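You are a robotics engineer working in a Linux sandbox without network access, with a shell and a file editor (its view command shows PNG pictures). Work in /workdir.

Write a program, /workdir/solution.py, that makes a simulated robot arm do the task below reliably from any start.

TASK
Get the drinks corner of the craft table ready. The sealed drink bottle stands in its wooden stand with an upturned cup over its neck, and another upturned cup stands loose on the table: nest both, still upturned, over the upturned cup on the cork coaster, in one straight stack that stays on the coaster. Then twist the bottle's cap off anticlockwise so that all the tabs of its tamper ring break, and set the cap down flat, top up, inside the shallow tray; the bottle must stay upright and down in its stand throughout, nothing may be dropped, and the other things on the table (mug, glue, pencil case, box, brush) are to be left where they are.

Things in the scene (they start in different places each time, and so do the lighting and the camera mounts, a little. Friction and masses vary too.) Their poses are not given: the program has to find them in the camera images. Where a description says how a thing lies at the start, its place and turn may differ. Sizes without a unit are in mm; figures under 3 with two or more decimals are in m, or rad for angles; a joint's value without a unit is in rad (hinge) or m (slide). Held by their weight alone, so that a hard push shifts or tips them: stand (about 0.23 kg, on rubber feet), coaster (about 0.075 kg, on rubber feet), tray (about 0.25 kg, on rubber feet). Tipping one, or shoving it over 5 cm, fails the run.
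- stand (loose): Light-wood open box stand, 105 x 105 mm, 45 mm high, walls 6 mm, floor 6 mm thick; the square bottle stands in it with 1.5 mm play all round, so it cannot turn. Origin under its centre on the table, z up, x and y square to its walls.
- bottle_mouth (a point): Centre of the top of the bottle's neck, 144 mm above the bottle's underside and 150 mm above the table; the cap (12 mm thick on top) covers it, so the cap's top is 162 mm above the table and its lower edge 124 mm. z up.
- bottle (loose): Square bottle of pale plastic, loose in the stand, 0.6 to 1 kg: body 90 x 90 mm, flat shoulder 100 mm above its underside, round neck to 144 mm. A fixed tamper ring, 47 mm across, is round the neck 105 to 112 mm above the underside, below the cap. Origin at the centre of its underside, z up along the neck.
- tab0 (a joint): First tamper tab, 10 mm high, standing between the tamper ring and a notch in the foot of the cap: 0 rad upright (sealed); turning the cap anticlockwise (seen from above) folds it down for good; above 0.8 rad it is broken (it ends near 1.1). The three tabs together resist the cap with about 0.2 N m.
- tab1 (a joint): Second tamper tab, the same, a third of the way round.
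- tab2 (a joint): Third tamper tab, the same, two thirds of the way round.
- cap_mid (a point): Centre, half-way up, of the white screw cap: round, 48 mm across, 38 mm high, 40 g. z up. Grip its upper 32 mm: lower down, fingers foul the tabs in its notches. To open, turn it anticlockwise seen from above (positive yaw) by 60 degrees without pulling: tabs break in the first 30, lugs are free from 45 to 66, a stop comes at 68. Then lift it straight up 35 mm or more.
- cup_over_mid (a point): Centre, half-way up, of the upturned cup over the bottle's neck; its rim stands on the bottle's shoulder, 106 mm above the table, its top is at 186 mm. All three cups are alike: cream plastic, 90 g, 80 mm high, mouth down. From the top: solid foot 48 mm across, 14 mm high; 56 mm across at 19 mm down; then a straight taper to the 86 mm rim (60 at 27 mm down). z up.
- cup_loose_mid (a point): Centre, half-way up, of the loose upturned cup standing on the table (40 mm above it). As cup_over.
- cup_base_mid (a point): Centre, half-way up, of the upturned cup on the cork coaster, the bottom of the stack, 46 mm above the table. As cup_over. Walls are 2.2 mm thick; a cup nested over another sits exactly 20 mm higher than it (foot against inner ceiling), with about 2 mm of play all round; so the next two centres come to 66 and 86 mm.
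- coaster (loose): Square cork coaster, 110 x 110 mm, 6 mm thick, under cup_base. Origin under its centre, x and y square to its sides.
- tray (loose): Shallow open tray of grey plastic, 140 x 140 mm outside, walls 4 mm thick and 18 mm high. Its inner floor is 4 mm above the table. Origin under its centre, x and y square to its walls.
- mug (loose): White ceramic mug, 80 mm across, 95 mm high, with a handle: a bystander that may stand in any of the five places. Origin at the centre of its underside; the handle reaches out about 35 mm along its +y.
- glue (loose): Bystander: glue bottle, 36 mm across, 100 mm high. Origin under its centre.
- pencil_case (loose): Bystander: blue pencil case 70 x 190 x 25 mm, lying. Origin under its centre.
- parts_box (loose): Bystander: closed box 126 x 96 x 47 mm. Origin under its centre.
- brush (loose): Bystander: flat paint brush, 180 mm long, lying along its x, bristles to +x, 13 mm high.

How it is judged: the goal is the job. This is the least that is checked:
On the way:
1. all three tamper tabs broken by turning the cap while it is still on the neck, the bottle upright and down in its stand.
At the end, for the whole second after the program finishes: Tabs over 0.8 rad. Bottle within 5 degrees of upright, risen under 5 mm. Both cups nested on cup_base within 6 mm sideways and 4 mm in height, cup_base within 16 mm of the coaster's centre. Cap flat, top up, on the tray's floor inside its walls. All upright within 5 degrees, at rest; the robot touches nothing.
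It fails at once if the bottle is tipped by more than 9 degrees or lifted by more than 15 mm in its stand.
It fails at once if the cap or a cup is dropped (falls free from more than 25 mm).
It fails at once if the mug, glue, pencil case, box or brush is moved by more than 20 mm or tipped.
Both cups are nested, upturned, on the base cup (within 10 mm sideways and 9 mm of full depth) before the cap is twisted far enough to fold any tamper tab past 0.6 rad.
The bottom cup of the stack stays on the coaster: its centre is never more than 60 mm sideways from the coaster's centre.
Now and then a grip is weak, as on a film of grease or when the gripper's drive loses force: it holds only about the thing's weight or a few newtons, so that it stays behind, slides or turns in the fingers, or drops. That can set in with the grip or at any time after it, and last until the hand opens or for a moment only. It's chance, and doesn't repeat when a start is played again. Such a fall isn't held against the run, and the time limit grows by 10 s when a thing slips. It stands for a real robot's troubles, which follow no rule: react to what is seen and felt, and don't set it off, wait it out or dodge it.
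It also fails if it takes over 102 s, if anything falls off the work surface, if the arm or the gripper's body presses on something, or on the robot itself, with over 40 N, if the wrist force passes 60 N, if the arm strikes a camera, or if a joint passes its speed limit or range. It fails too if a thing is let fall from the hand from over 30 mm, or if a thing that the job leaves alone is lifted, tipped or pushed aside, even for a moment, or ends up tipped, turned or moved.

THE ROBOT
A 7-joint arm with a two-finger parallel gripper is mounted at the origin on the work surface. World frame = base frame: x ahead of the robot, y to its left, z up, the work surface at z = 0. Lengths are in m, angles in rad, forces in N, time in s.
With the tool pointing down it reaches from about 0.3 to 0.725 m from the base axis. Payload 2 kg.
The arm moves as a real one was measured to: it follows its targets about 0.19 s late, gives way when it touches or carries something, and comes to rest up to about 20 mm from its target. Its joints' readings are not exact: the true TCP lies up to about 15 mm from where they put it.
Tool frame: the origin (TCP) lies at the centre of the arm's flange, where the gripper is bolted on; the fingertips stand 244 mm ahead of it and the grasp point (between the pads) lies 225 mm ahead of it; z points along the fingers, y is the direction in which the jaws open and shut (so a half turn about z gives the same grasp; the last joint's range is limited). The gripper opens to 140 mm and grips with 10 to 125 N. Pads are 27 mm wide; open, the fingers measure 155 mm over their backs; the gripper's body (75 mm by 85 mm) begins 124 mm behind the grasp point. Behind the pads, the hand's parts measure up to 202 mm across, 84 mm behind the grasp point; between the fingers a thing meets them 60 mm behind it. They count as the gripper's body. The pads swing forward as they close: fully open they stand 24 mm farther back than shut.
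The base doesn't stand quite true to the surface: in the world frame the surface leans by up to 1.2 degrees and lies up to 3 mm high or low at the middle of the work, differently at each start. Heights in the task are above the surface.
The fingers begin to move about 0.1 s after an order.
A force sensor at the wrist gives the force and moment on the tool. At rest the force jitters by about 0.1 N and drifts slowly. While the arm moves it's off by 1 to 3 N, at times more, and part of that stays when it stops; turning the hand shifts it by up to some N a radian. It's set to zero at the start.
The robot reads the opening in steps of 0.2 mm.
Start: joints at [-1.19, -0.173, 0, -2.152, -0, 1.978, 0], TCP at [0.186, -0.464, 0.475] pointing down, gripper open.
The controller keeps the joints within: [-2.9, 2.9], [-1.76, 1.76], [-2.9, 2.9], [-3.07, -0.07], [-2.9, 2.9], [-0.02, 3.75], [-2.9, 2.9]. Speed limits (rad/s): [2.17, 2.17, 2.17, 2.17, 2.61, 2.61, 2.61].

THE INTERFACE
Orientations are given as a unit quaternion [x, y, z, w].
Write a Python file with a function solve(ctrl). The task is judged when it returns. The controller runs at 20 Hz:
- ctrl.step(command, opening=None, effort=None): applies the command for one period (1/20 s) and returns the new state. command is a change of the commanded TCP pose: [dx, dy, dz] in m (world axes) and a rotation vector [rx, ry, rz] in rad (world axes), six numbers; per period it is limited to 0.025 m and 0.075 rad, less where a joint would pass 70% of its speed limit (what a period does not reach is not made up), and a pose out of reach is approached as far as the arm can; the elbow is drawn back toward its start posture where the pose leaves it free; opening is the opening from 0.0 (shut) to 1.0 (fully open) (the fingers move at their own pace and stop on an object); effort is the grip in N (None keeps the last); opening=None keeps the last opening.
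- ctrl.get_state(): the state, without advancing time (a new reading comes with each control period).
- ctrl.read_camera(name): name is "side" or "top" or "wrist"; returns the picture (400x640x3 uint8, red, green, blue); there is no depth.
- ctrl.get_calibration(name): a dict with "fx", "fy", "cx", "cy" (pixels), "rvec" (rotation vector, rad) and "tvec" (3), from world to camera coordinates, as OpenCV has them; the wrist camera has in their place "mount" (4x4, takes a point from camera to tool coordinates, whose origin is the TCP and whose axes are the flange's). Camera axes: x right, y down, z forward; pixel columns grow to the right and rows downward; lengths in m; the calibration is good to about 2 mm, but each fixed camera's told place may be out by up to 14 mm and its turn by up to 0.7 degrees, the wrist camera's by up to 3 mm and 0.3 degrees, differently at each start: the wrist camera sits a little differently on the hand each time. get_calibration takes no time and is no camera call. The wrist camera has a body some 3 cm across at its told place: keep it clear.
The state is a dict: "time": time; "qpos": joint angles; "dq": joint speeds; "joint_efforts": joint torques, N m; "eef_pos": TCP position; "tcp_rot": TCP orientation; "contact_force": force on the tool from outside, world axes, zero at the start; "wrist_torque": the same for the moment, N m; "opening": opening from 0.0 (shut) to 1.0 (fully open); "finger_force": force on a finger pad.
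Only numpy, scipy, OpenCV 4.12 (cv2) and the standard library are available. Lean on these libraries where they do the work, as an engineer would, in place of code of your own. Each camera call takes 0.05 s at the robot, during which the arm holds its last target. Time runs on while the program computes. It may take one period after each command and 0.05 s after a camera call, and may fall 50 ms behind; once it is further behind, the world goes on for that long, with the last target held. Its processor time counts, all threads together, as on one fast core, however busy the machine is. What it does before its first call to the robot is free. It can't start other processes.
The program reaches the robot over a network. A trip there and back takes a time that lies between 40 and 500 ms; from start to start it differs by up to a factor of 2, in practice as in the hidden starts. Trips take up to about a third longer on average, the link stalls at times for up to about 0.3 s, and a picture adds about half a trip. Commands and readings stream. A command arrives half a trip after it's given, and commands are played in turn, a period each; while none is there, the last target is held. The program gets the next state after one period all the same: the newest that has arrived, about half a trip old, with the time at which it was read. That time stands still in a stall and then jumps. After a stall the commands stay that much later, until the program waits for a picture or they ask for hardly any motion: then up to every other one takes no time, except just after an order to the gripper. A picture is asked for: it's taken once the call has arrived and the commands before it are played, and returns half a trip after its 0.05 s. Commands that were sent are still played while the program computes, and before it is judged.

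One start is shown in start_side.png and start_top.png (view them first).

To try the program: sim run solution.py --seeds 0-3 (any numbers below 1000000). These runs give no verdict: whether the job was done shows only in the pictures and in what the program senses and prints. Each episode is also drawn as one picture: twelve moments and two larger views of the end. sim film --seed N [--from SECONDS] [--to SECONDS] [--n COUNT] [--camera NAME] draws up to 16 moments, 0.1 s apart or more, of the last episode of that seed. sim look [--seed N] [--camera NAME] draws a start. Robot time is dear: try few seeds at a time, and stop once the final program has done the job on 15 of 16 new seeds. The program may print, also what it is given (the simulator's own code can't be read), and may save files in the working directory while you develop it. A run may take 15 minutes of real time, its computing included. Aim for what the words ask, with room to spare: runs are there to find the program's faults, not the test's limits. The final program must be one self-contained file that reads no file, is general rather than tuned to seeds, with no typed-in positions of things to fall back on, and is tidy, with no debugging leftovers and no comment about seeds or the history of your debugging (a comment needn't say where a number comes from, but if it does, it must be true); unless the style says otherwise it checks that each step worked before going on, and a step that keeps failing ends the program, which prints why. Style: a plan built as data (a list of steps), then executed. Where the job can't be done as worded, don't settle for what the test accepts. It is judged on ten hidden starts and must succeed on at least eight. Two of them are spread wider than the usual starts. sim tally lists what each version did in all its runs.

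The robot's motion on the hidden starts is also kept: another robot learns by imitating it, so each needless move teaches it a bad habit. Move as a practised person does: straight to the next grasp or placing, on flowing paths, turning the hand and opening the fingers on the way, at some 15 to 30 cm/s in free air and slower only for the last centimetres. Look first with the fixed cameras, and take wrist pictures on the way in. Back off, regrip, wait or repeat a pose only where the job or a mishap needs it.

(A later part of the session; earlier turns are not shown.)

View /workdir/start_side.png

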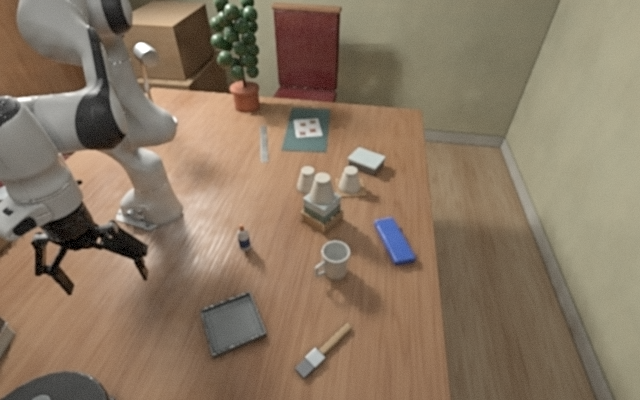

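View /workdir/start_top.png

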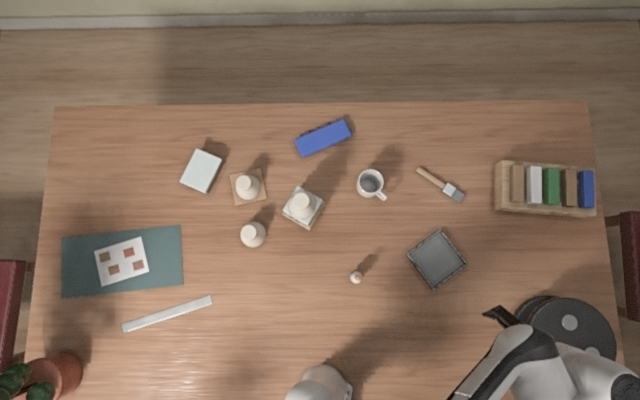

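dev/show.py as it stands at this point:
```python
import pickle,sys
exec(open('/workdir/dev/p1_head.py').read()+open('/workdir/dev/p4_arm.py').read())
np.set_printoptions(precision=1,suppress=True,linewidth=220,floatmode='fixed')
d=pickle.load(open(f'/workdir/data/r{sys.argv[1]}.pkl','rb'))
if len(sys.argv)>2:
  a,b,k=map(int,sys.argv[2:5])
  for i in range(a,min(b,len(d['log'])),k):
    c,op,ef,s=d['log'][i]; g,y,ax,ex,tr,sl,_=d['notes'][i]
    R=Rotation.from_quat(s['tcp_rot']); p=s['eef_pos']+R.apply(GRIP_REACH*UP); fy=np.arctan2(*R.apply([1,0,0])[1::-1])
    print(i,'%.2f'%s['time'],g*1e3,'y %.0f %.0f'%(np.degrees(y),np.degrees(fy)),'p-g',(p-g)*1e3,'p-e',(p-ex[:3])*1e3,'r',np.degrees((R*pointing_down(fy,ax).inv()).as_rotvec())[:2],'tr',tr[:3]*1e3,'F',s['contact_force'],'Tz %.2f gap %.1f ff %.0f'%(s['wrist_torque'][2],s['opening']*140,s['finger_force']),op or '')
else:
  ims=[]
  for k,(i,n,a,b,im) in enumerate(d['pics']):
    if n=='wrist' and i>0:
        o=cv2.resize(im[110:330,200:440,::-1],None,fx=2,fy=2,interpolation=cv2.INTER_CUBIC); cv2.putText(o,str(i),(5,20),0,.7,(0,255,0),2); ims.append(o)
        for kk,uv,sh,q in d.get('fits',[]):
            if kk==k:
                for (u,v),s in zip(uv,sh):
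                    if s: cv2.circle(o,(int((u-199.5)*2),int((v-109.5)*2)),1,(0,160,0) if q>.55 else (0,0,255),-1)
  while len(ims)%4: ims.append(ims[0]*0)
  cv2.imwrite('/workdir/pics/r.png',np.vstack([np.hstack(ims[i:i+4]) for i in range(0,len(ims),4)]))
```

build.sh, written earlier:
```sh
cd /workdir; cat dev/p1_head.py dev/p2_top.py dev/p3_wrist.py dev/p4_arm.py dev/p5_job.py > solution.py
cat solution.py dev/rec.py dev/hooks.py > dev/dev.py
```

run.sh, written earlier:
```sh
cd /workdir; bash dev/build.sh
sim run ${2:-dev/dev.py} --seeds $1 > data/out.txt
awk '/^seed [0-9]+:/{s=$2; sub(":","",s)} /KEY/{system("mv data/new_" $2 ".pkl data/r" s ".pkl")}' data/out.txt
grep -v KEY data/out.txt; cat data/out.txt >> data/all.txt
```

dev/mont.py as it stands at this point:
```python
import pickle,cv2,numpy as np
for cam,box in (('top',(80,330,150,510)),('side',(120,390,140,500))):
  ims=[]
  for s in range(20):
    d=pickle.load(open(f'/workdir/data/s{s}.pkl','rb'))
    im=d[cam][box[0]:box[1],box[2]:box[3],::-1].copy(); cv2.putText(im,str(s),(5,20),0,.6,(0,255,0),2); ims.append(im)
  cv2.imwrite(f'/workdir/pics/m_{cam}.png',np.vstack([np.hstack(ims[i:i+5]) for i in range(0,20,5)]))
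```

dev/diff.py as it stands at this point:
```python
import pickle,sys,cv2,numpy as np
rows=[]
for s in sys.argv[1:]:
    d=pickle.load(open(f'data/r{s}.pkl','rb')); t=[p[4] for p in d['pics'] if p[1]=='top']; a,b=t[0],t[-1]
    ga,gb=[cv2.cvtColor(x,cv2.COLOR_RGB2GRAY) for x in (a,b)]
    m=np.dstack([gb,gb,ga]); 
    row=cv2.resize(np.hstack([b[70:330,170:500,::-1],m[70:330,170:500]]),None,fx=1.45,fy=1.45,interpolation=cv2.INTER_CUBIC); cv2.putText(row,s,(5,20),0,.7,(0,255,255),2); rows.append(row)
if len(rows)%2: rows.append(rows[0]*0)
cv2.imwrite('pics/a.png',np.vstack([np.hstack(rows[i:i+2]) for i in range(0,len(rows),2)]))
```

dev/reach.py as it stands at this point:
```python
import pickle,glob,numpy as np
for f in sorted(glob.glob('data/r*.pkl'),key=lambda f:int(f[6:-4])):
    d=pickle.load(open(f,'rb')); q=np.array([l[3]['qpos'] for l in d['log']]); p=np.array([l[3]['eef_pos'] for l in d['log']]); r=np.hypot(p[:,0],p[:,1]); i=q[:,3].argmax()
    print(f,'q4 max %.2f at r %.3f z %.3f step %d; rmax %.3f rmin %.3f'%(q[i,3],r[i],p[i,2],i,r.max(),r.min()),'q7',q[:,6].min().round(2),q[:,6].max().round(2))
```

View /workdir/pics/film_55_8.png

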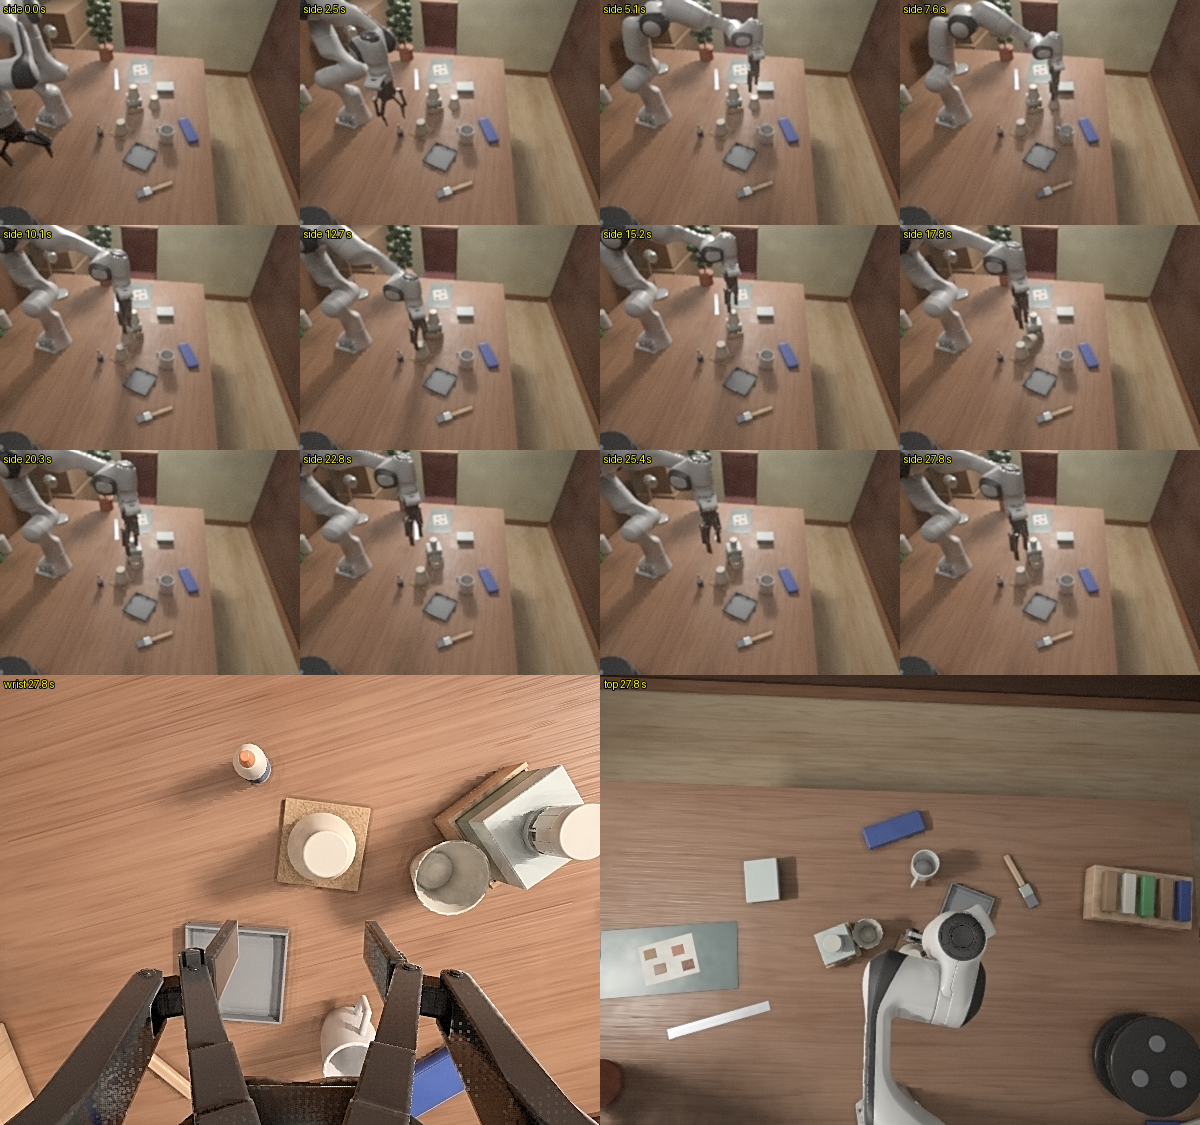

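```bash
cd /workdir && cat > dev/t7.py <<'E'
import pickle
exec(open('solution.py').read())
S={}
_c=Overhead.claim
def claim(self,name,score,room,least=.3):
    cell=_c(self,name,score,room,least); s=cv2.GaussianBlur(score,(0,0),1)
    S.setdefault(name,[]).append((s[cell],(s*self.unclaimed).max(),*self.points(cell,0)[:2])); return cell
Overhead.claim=claim
for s in range(26):
    if s<20: d=pickle.load(open(f'data/s{s}.pkl','rb')); im,cal=d['top'],d['top_cal']
    else: d=pickle.load(open(f'data/r{s}.pkl','rb')); im,cal=d['pics'][0][4],d['cal']['top']
    Overhead(im,Camera.from_calibration(cal)).find_things()
for k,v in S.items():
    v=np.array(v); w=v[1::2] if k=='cups' else v
    print(k,'min score %.2f max runner-up %.2f min ratio %.2f'%(w[:,0].min(),w[:,1].max(),(w[:,0]/w[:,1]).min()),'x',v[:,2].min().round(2),v[:,2].max().round(2),'y',v[:,3].min().round(2),v[:,3].max().round(2))
E
python3 dev/t7.py; python3 -m pyflakes solution.py 2>&1 | head; awk 'length>115' solution.py; wc -l solution.py; grep -n -i -E "seed|debug|TODO|print\(" solution.py
python3 - <<'E'
import re,ast
s=open('/workdir/solution.py').read(); t=ast.parse(s)
names={n.name for n in ast.walk(t) if isinstance(n,(ast.FunctionDef,ast.ClassDef))}|{n.id for n in ast.walk(t) if isinstance(n,ast.Name) and n.id.isupper()}|{n.attr for n in ast.walk(t) if isinstance(n,ast.Attribute) and isinstance(n.ctx,ast.Store)}
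print([n for n in names if len(re.findall(r'\b'+n+r'\b',s))<2])
E
```

```text
tray min score 0.84 max runner-up 0.59 min ratio 1.65 x 0.36 0.72 y -0.33 0.28
mug min score 0.79 max runner-up 0.39 min ratio 2.22 x 0.42 0.71 y -0.22 0.29
bottle min score 0.75 max runner-up 0.39 min ratio 2.05 x 0.36 0.66 y -0.33 0.35
cups min score 0.82 max runner-up 0.31 min ratio 2.72 x 0.37 0.71 y -0.39 0.38
glue min score 0.48 max runner-up 0.37 min ratio 1.37 x 0.31 0.41 y -0.17 -0.1
1100 solution.py
411:        print("The pads do not show clearly; the wrist camera is used as told.")
1094:            print(f"{job.arm.state['time']:.1f} s, {step.title}: {failure}.")
1096:                print(f"Stopping: '{step.title}' failed {failures[step]} times.")
1100:    print(f"Done after {job.arm.state['time']:.1f} s.")
[]
```

```bash
cd /workdir && bash dev/build.sh && md5sum solution.py && sim run solution.py --seeds 100-103
```

```text
9e7373b47f9409867d9ea5e138c7d67e  solution.py
seed 100: ran (28.77 s, 0.18 s of it while the program computed)
  peaks (forces smoothed over 0.04 s; joint_speed as a share of its limit): {'wrist_N': 8.87, 'joint_speed': 0.34}
  printed:
    Done after 27.4 s.
seed 101: ran (28.47 s, 0.17 s of it while the program computed)
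  peaks (forces smoothed over 0.04 s; joint_speed as a share of its limit): {'wrist_N': 8.81, 'joint_speed': 0.35}
  printed:
    Done after 27.1 s.
seed 102: ran (30.84 s, 0.17 s of it while the program computed)
  peaks (forces smoothed over 0.04 s; joint_speed as a share of its limit): {'wrist_N': 9.47, 'joint_speed': 0.44}
  printed:
    Done after 29.4 s.
seed 103: ran (28.32 s, 0.18 s of it while the program computed)
  peaks (forces smoothed over 0.04 s; joint_speed as a share of its limit): {'wrist_N': 6.2, 'joint_speed': 0.36}
  printed:
    Done after 26.9 s.
seed 100 drawn, picture: /workdir/pics/film_59_100.png
seed 101 drawn, picture: /workdir/pics/film_59_101.png
seed 102 drawn, picture: /workdir/pics/film_59_102.png
seed 103 drawn, picture: /workdir/pics/film_59_103.png
4 run
```

View /workdir/pics/film_59_100.png

View /workdir/pics/film_59_101.png

View /workdir/pics/film_59_102.png

View /workdir/pics/film_59_103.png

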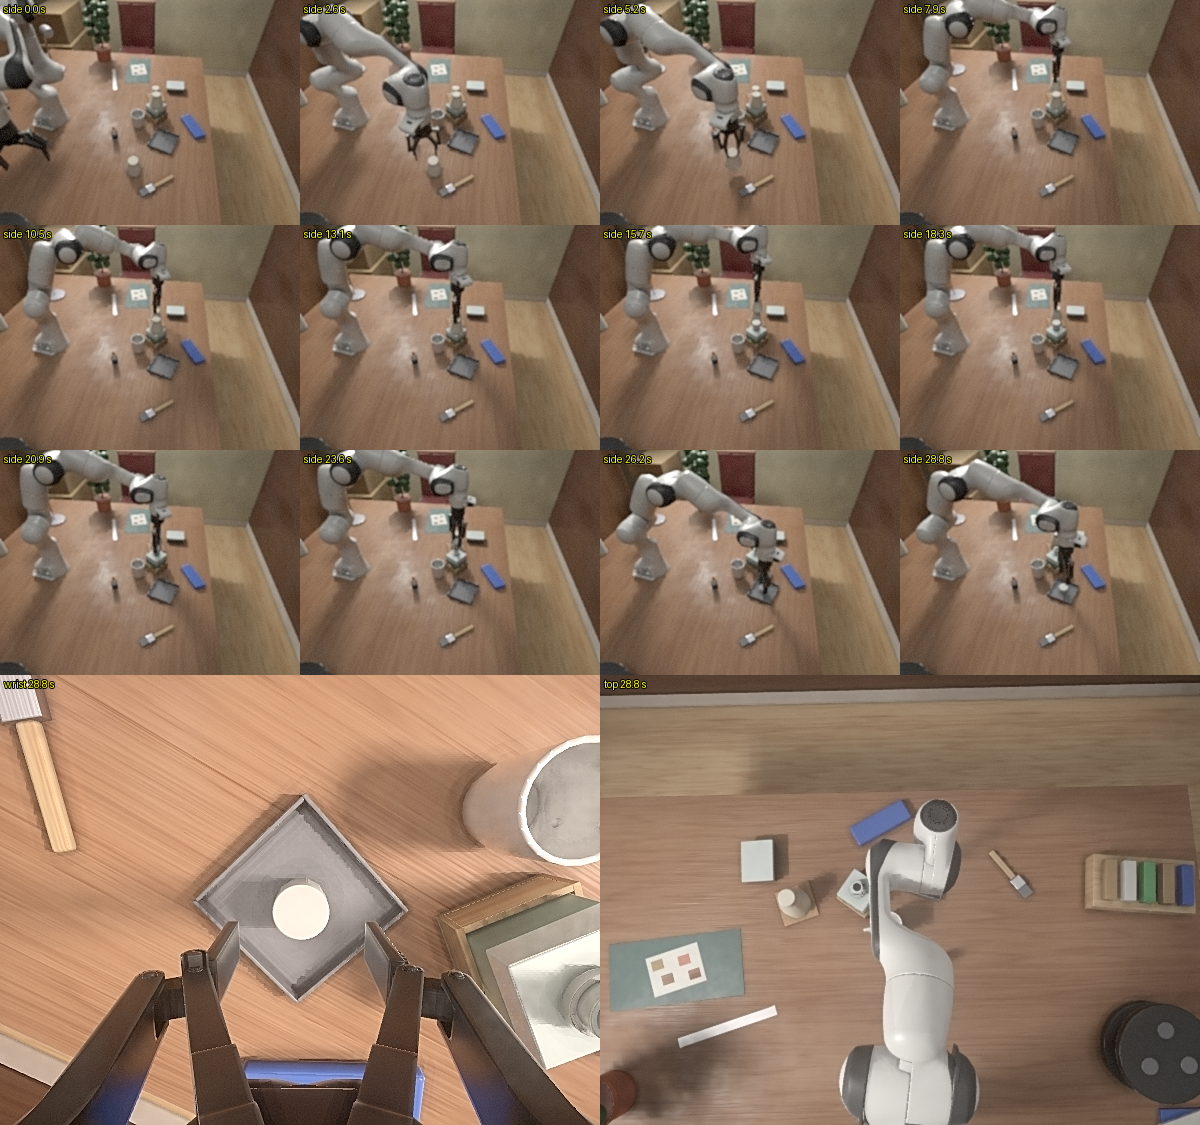

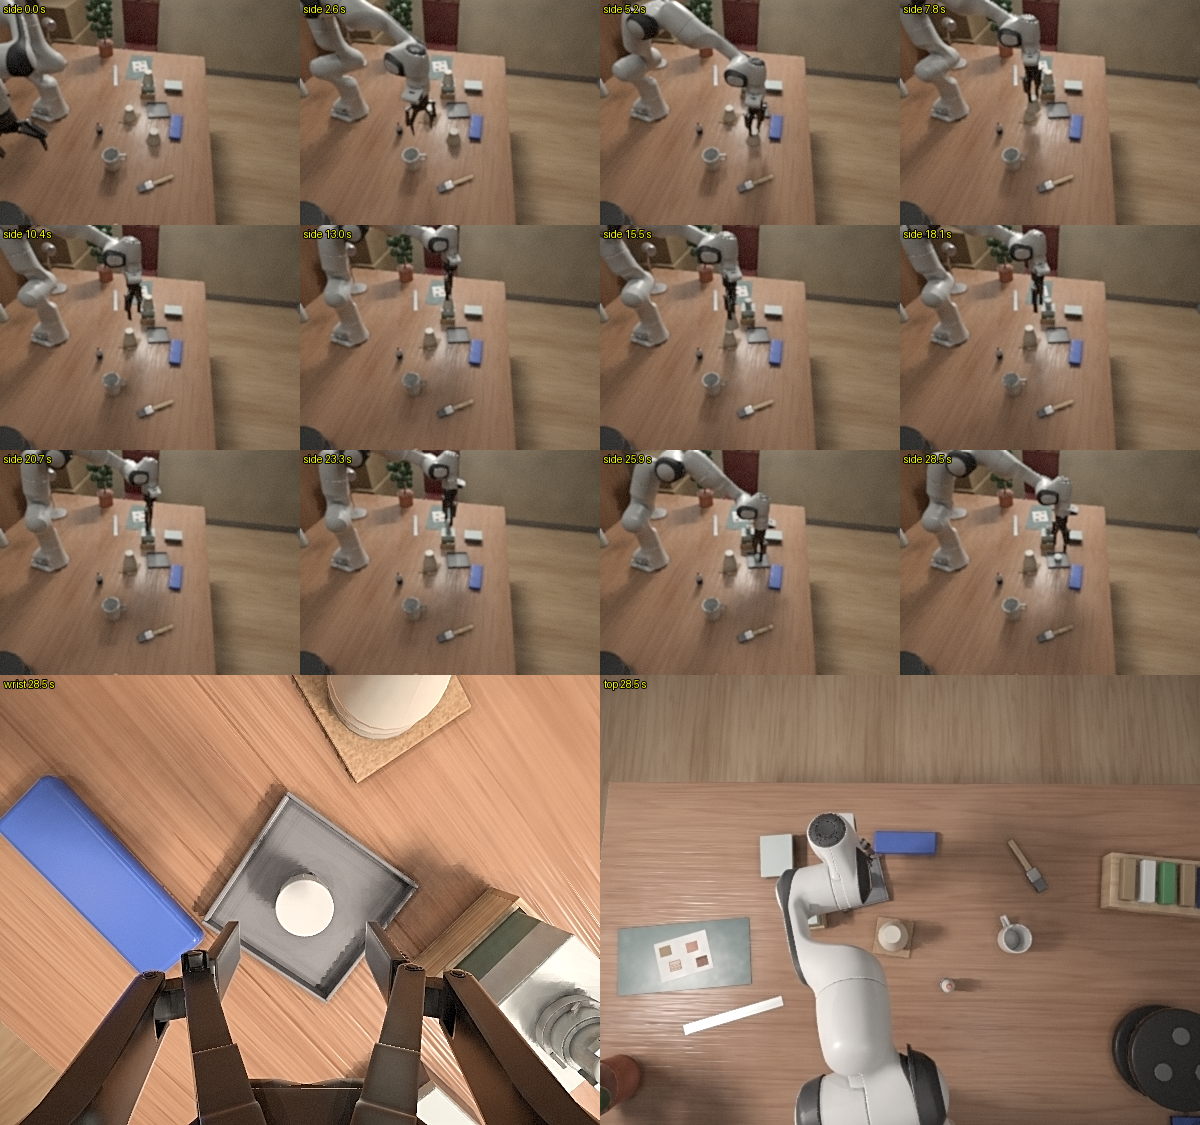

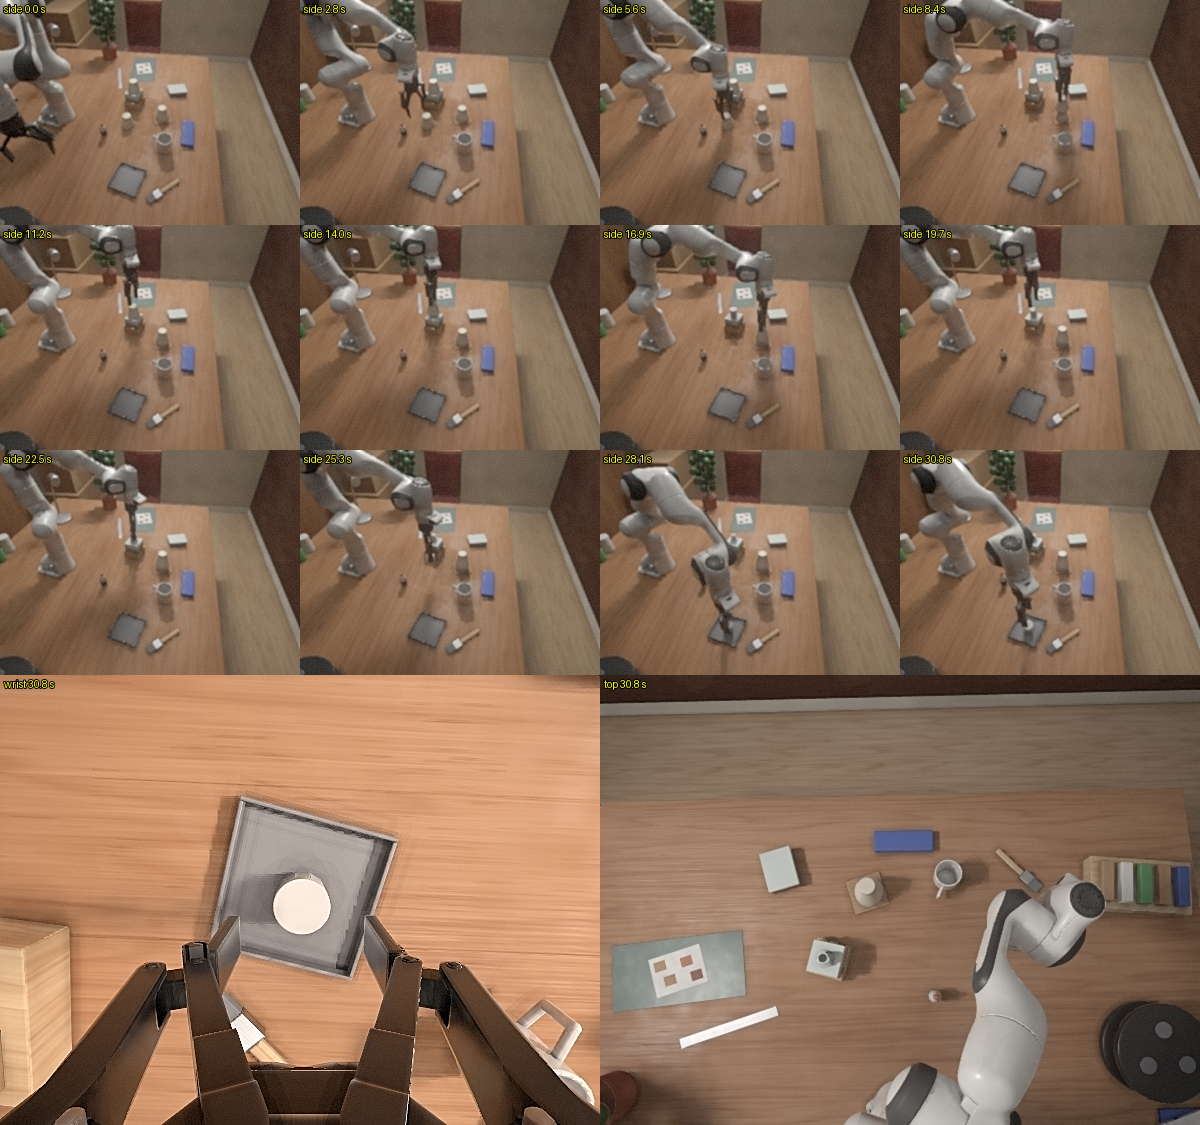

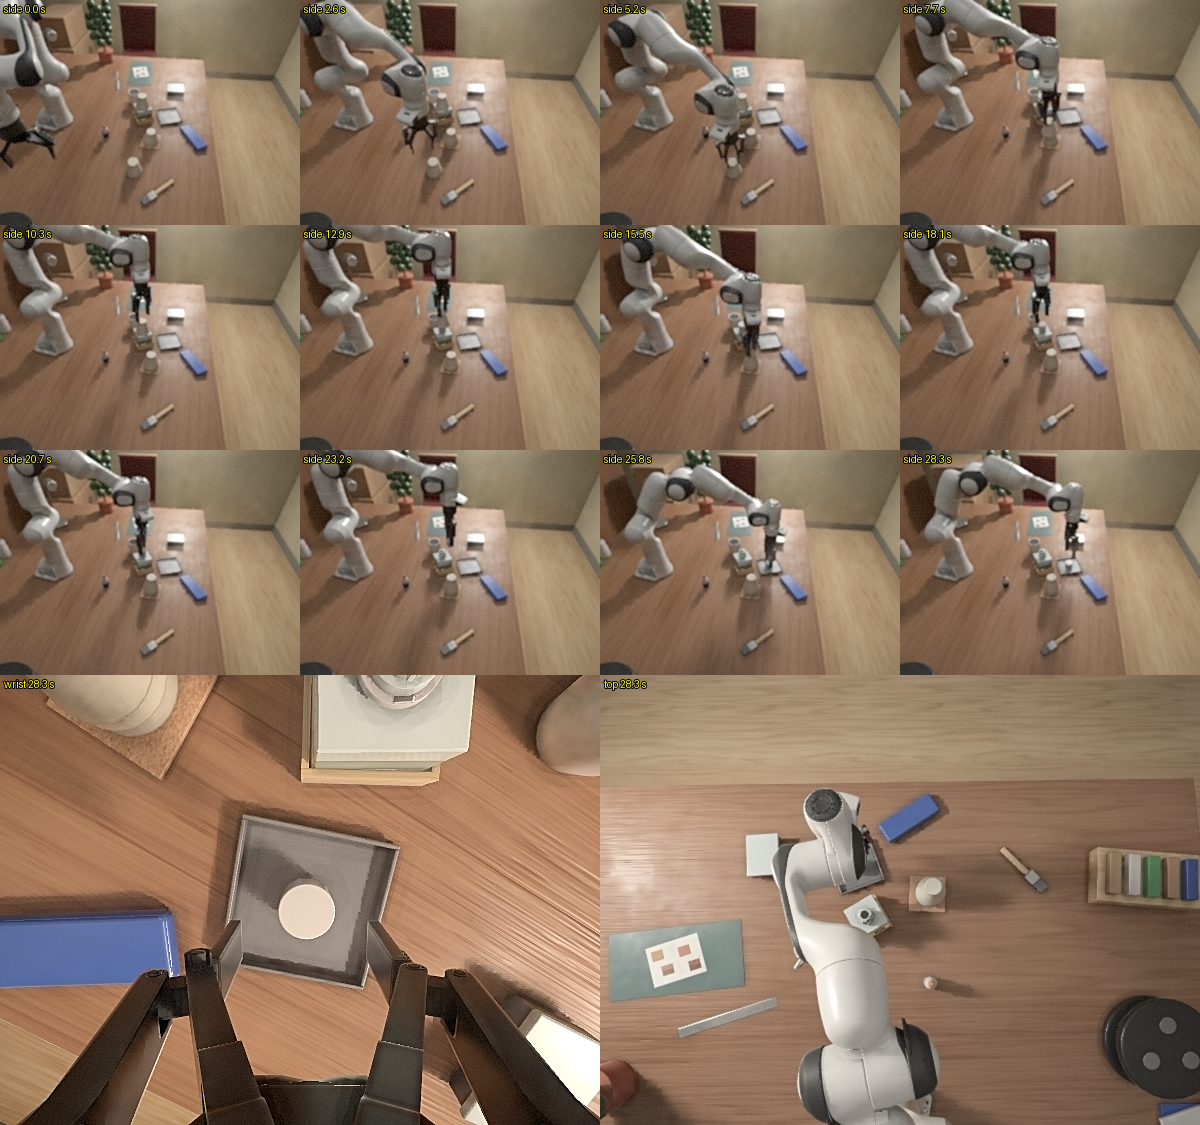

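```bash
cd /workdir && sim run solution.py --seeds 104-109
```

```text
seed 104: ran (33.71 s, 0.17 s of it while the program computed)
  peaks (forces smoothed over 0.04 s; joint_speed as a share of its limit): {'wrist_N': 10.97, 'joint_speed': 0.43}
  printed:
    Done after 32.3 s.
seed 105: ran (34.88 s, 0.18 s of it while the program computed)
  peaks (forces smoothed over 0.04 s; joint_speed as a share of its limit): {'wrist_N': 9.82, 'joint_speed': 0.36}
  printed:
    15.8 s, nest the bottle's cup: the grip went weak for a moment.
    24.9 s, twist the cap off: the fingers slipped on the cap.
    Done after 33.4 s.
seed 106: ran (35.26 s, 0.17 s of it while the program computed)
  peaks (forces smoothed over 0.04 s; joint_speed as a share of its limit): {'wrist_N': 9.85, 'joint_speed': 0.36}
  printed:
    Done after 33.8 s.
seed 107: ran (34.93 s, 0.17 s of it while the program computed)
  peaks (forces smoothed over 0.04 s; joint_speed as a share of its limit): {'wrist_N': 12.14, 'joint_speed': 0.36}
  printed:
    Done after 33.3 s.
seed 108: ran (32.12 s, 0.15 s of it while the program computed)
  peaks (forces smoothed over 0.04 s; joint_speed as a share of its limit): {'wrist_N': 13.83, 'joint_speed': 0.35}
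  printed:
    6.9 s, nest the loose cup: the grip went weak for a moment.
    22.1 s, twist the cap off: the fingers slipped on the cap.
    Done after 30.6 s.
seed 109: ran (32.67 s, 0.16 s of it while the program computed)
  peaks (forces smoothed over 0.04 s; joint_speed as a share of its limit): {'wrist_N': 8.37, 'joint_speed': 0.36}
  printed:
    14.2 s, grip the bottle's cup: the fingers did not close firmly on it (gap 39 mm).
    Done after 31.1 s.
seed 104 drawn, picture: /workdir/pics/film_65_104.png
seed 105 drawn, picture: /workdir/pics/film_65_105.png
seed 106 drawn, picture: /workdir/pics/film_65_106.png
seed 107 drawn, picture: /workdir/pics/film_65_107.png
seed 108 drawn, picture: /workdir/pics/film_65_108.png
seed 109 drawn, picture: /workdir/pics/film_65_109.png
6 run
```

View /workdir/pics/film_65_109.png

```bash
cd /workdir && sim film --seed 109 --from 12.6 --to 15.6 --n 16 --camera wrist
```

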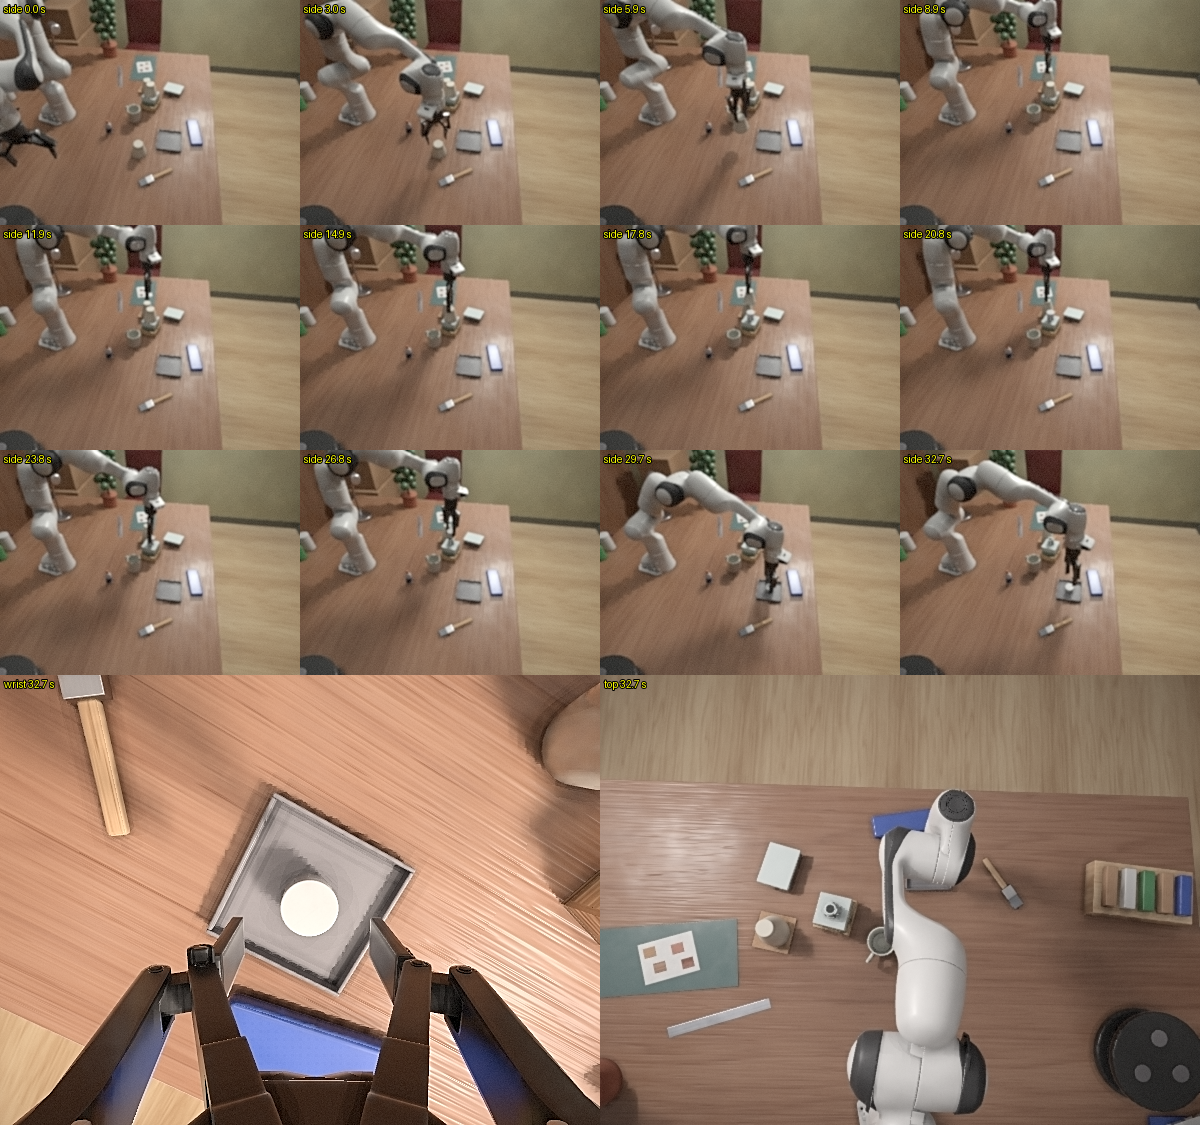

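```text
picture: /workdir/pics/part_1_109.png
```

View /workdir/pics/part_1_109.png

```bash
cd /workdir && bash dev/run.sh 109; python3 dev/show.py 109
```

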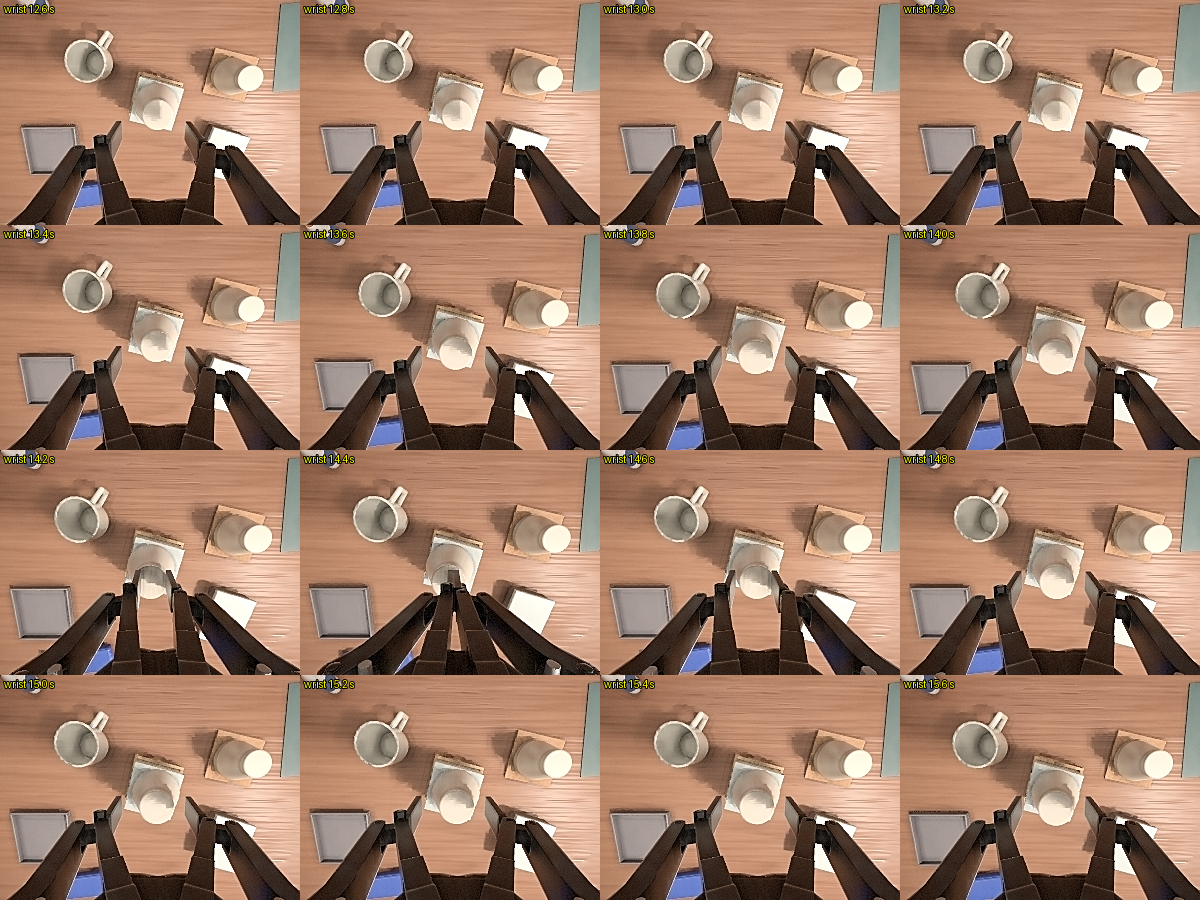

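```text
seed 109: ran (32.9 s, 0.17 s of it while the program computed)
  peaks (forces smoothed over 0.04 s; joint_speed as a share of its limit): {'wrist_N': 9.54, 'joint_speed': 0.36}
  printed:
      #46 cup [ 3.4 10.8  9.8] q 0.92 n 119 
      in hand [-3.3  0.7 10.6] q 0.93
      #145 outlin [11.4 -1.1 -1.1] q 0.81 n 67 
      touch [ 0.5  1.8 -6.7]
      #186 outlin [ 0.9  1.9 -4.7] q 0.83 n 89 
      #222 cup [-4.5  4.1  7.0] q 0.57 n 115 
    14.3 s, grip the bottle's cup: the fingers did not close firmly on it (gap 37 mm).
      #261 cup [ 4.1  6.3 -6.3] q 0.74 n 111 
      in hand [4.0 0.5 2.9] q 0.77
      #320 outlin [ 2.5 -0.7  0.2] q 0.91 n 56 
      touch [-0.9  0.4  0.6]
      #352 outlin [-1.2  1.0  0.1] q 0.87 n 92 
      #385 capped [  5.4   3.3 -11.9] q 0.94 n 130 
      in hand [ 0.5  1.4 22.6] q 0.91
      #512 tray_o [ 1.9 -0.6 -2.4] q 1.00 n 74 
      touch [-0.5  1.0  5.7]
      #537 cap [-0.7  1.0  3.2] q 0.84 n 67 
    Done after 31.2 s.
seed 109 drawn, picture: /workdir/pics/film_66_109.png
1 run
```

```bash
cd /workdir && cat dev/show.py; cat > dev/crop.py <<'E'
import pickle,sys,cv2,numpy as np
tiles=[]
for a in sys.argv[1:]:
    s,step=a.split(':'); d=pickle.load(open(f'data/r{s}.pkl','rb'))
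    i=[k for k,p in enumerate(d['pics']) if p[0]==int(step)][0]; im=d['pics'][i][4][...,::-1]
    f=max([f for f in d['fits'] if f[0]==i],key=lambda f:f[3]); c=f[1].mean(0).astype(int); K=5
    crop=cv2.resize(im[c[1]-75:c[1]+75,c[0]-75:c[0]+75],None,fx=K,fy=K,interpolation=cv2.INTER_CUBIC)
    for u in f[1]: cv2.circle(crop,tuple(((u-c+75.5)*K).astype(int).tolist()),1,(0,0,255),-1)
    tiles.append(crop)
cv2.imwrite('pics/a.png',np.hstack(tiles))
E
python3 dev/crop.py 109:222 109:261
```

View /workdir/pics/a.png

```text
import pickle,sys
exec(open('/workdir/dev/p1_head.py').read()+open('/workdir/dev/p4_arm.py').read())
np.set_printoptions(precision=1,suppress=True,linewidth=220,floatmode='fixed')
d=pickle.load(open(f'/workdir/data/r{sys.argv[1]}.pkl','rb'))
if len(sys.argv)>2:
  a,b,k=map(int,sys.argv[2:5])
  for i in range(a,min(b,len(d['log'])),k):
    c,op,ef,s=d['log'][i]; g,y,ax,ex,tr,sl,_=d['notes'][i]
    R=Rotation.from_quat(s['tcp_rot']); p=s['eef_pos']+R.apply(GRIP_REACH*UP); fy=np.arctan2(*R.apply([1,0,0])[1::-1])
    print(i,'%.2f'%s['time'],g*1e3,'y %.0f %.0f'%(np.degrees(y),np.degrees(fy)),'p-g',(p-g)*1e3,'p-e',(p-ex[:3])*1e3,'r',np.degrees((R*pointing_down(fy,ax).inv()).as_rotvec())[:2],'tr',tr[:3]*1e3,'F',s['contact_force'],'Tz %.2f gap %.1f ff %.0f'%(s['wrist_torque'][2],s['opening']*140,s['finger_force']),op or '')
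else:
  ims=[]
  for k,(i,n,a,b,im) in enumerate(d['pics']):
    if n=='wrist' and i>0:
        o=cv2.resize(im[110:330,200:440,::-1],None,fx=2,fy=2,interpolation=cv2.INTER_CUBIC); cv2.putText(o,str(i),(5,20),0,.7,(0,255,0),2); ims.append(o)
        for kk,uv,sh,q in d.get('fits',[]):
            if kk==k:
                for (u,v),s in zip(uv,sh):
                    if s: cv2.circle(o,(int((u-199.5)*2),int((v-109.5)*2)),1,(0,160,0) if q>.55 else (0,0,255),-1)
  while len(ims)%4: ims.append(ims[0]*0)
  cv2.imwrite('/workdir/pics/r.png',np.vstack([np.hstack(ims[i:i+4]) for i in range(0,len(ims),4)]))
```

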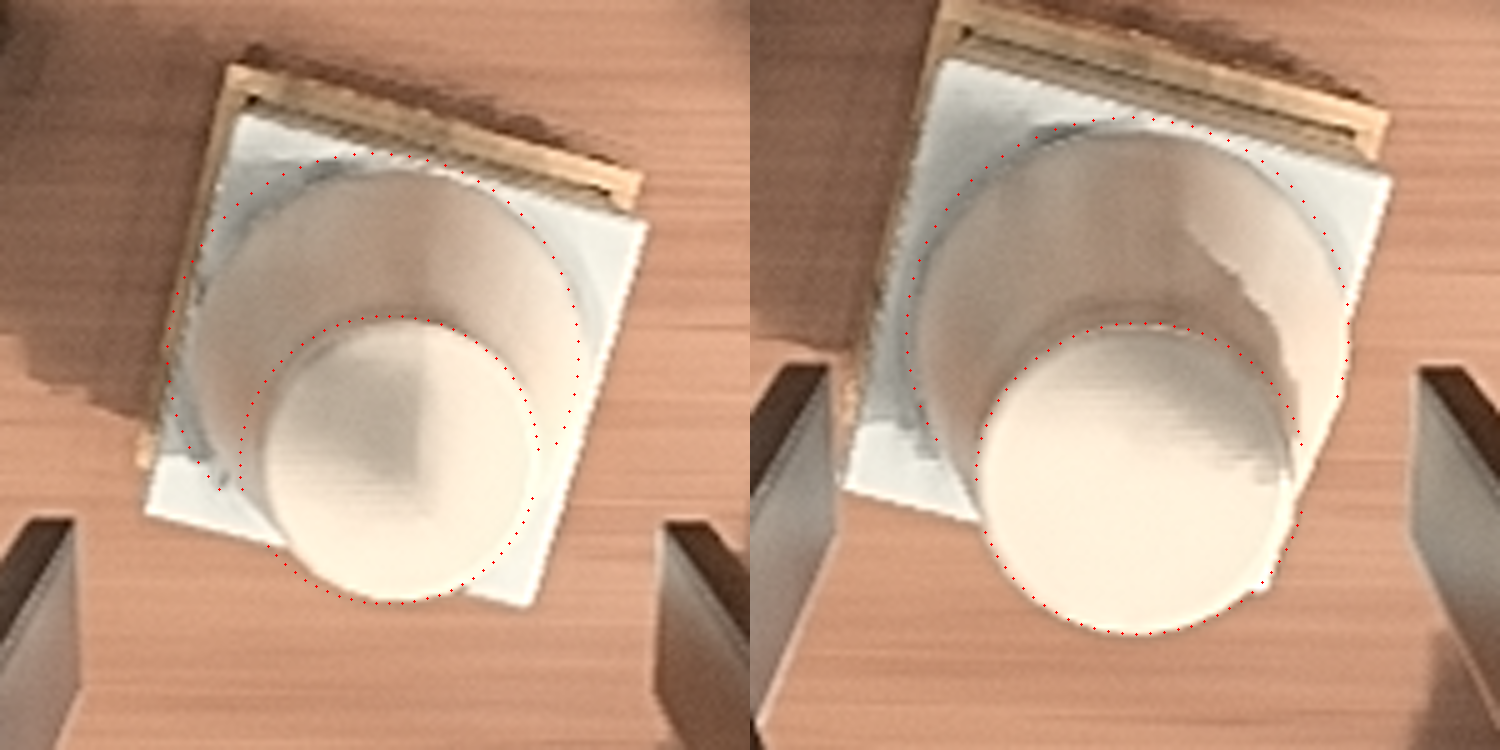

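```bash
cd /workdir && cat > dev/t8.py <<'E'
import pickle,glob,sys
exec(open('solution.py').read())
np.set_printoptions(precision=1,suppress=True,linewidth=220,floatmode='fixed')
class FA:
    def __init__(s,p): s.p=p; s.gap=p[3]['opening']*.14
    def picture(s,n):
        _,_,a,b,im=s.p; w=np.array([.15,.85]); return im,Pose(w@[a['eef_pos'],b['eef_pos']],Rotation.from_quat([a['tcp_rot'],b['tcp_rot']]).mean(w))
def load(f):
    d=pickle.load(open(f,'rb')); P=d['pics']
    top=[p for p in P if p[1]=='top'][0]; W=[p for p in P if p[1]=='wrist']
    j=Job.__new__(Job); j.scene=Scene(Overhead(top[4],Camera.from_calibration(d['cal']['top']))); j.wrist=calibrate_on_pads(W[0][4],Camera.from_calibration(d['cal']['wrist']))
    def view(p): j.arm=FA(p); return j.look()
    T=j.scene.things; L=[]
    for p in W[1:]:
        v,h=view(p)
        if j.arm.gap>.075: L.append((v,h))
    loose=[x for x in L if level_distance(x[1].top,T['cup_loose'].top)<.05][0]
    pl=j.sight(loose[0],cup_outline,T['cup_loose'],.06); j.scene.note('cup_loose',pl); T=j.scene.things
    B=[x for x in L if level_distance(x[1].top,T['cap'].top)<.04]
    cap=[x for x in B if .18<x[1].top[2]-pl.top[2]+.08<.213]
    if not cap or B[0] is cap[-1]: return None
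    best=max((cap[-1][0].fit(capped_bottle_outline,cap[-1][0].search(capped_bottle_outline,T['cap'].raised(dz),.04),[.01,.01,.012,.003,.003,.08]) for dz in (-.008,0,.008)),key=lambda f:f[1])
    return j,B[0][0],cap[-1][0],best,loose[0],pl
if __name__=='__main__':
    out={}
    for f in sorted(glob.glob('data/r*.pkl'),key=lambda f:int(f[6:-4])):
        try: r=load(f)
        except Exception as e: print(f,'x',repr(e)); continue
        if r is None: print(f,'none'); continue
        j,v,vc,(cap,q),vl,pl=r; T=j.scene.things
        truth=cap.raised(.024); res=[]
        for dz in (-.012,-.006,0,.006,.012):
            g=Pose(truth.top+[.005,-.004,dz],T['cup_over'].turn); p=j.sight(v,cup_outline,g,.04)
            res.append(np.nan if p is None else (p.top-truth.top)[2]*1e3)
        print(f,'q %.2f'%q,np.array(res))
        pk=lambda v:(v.colour,v.hidden,tuple(vars(v.camera).values()))
        out[f[6:-4]]=dict(v=pk(v),vc=pk(vc),vl=pk(vl),cap=(cap.top,cap.turn),turn=T['cup_over'].turn,loose=(pl.top,pl.turn),q=q)
    pickle.dump(out,open('data/bottle_views.pk','wb'))
E
OMP_NUM_THREADS=1 python3 dev/t8.py
```

```text
data/r1.pkl q 0.83 [-0.3 -0.4  0.2  0.2  0.4]
data/r2.pkl q 0.82 [1.3 1.3 1.6 2.0 2.1]
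data/r3.pkl q 0.79 [-3.2 -3.1 -3.0  2.7  nan]
data/r4.pkl q 0.84 [-3.5 -3.1 -2.5 -1.8  1.4]
data/r5.pkl q 0.75 [0.2 0.2 0.8 0.6 1.2]
data/r6.pkl q 0.86 [-1.0 -0.9 -0.8 -0.3 -0.1]
data/r7.pkl q 0.88 [-3.1 -2.8 -2.5 -2.6 -2.5]
data/r8.pkl none
data/r9.pkl q 0.79 [-3.7 -3.5 -3.3 -3.1 -3.1]
data/r10.pkl q 0.59 [-4.1 -3.5 -3.6 -1.7 13.3]
data/r11.pkl q 0.88 [-0.9 -0.6 -0.3 -0.3 -0.2]
data/r12.pkl q 0.97 [1.0 1.2 1.5 1.5 1.6]
data/r13.pkl q 0.90 [1.7 1.8 2.0 2.4 2.1]
data/r14.pkl q 0.78 [ 0.1 -0.1  0.4  0.3  0.6]
data/r15.pkl q 0.95 [2.4 2.2 2.6 2.6 2.6]
data/r16.pkl q 0.91 [0.2 0.5 0.5 0.5 0.9]
data/r20.pkl q 0.92 [2.6 2.5 3.1 3.3 3.5]
data/r21.pkl q 0.97 [0.2 0.6 0.5 0.7 0.8]
data/r22.pkl q 0.84 [-1.2 -1.0 -1.1 -0.8 -0.9]
data/r23.pkl q 0.95 [0.4 0.7 1.0 0.9 1.2]
data/r24.pkl q 0.88 [-2.3 -2.4 -1.7 -1.6 -1.5]
data/r25.pkl q 0.79 [1.6 1.6 1.8 1.7 2.2]
data/r109.pkl q 0.94 [-1.1 -0.4  1.7  1.4 15.6]
```

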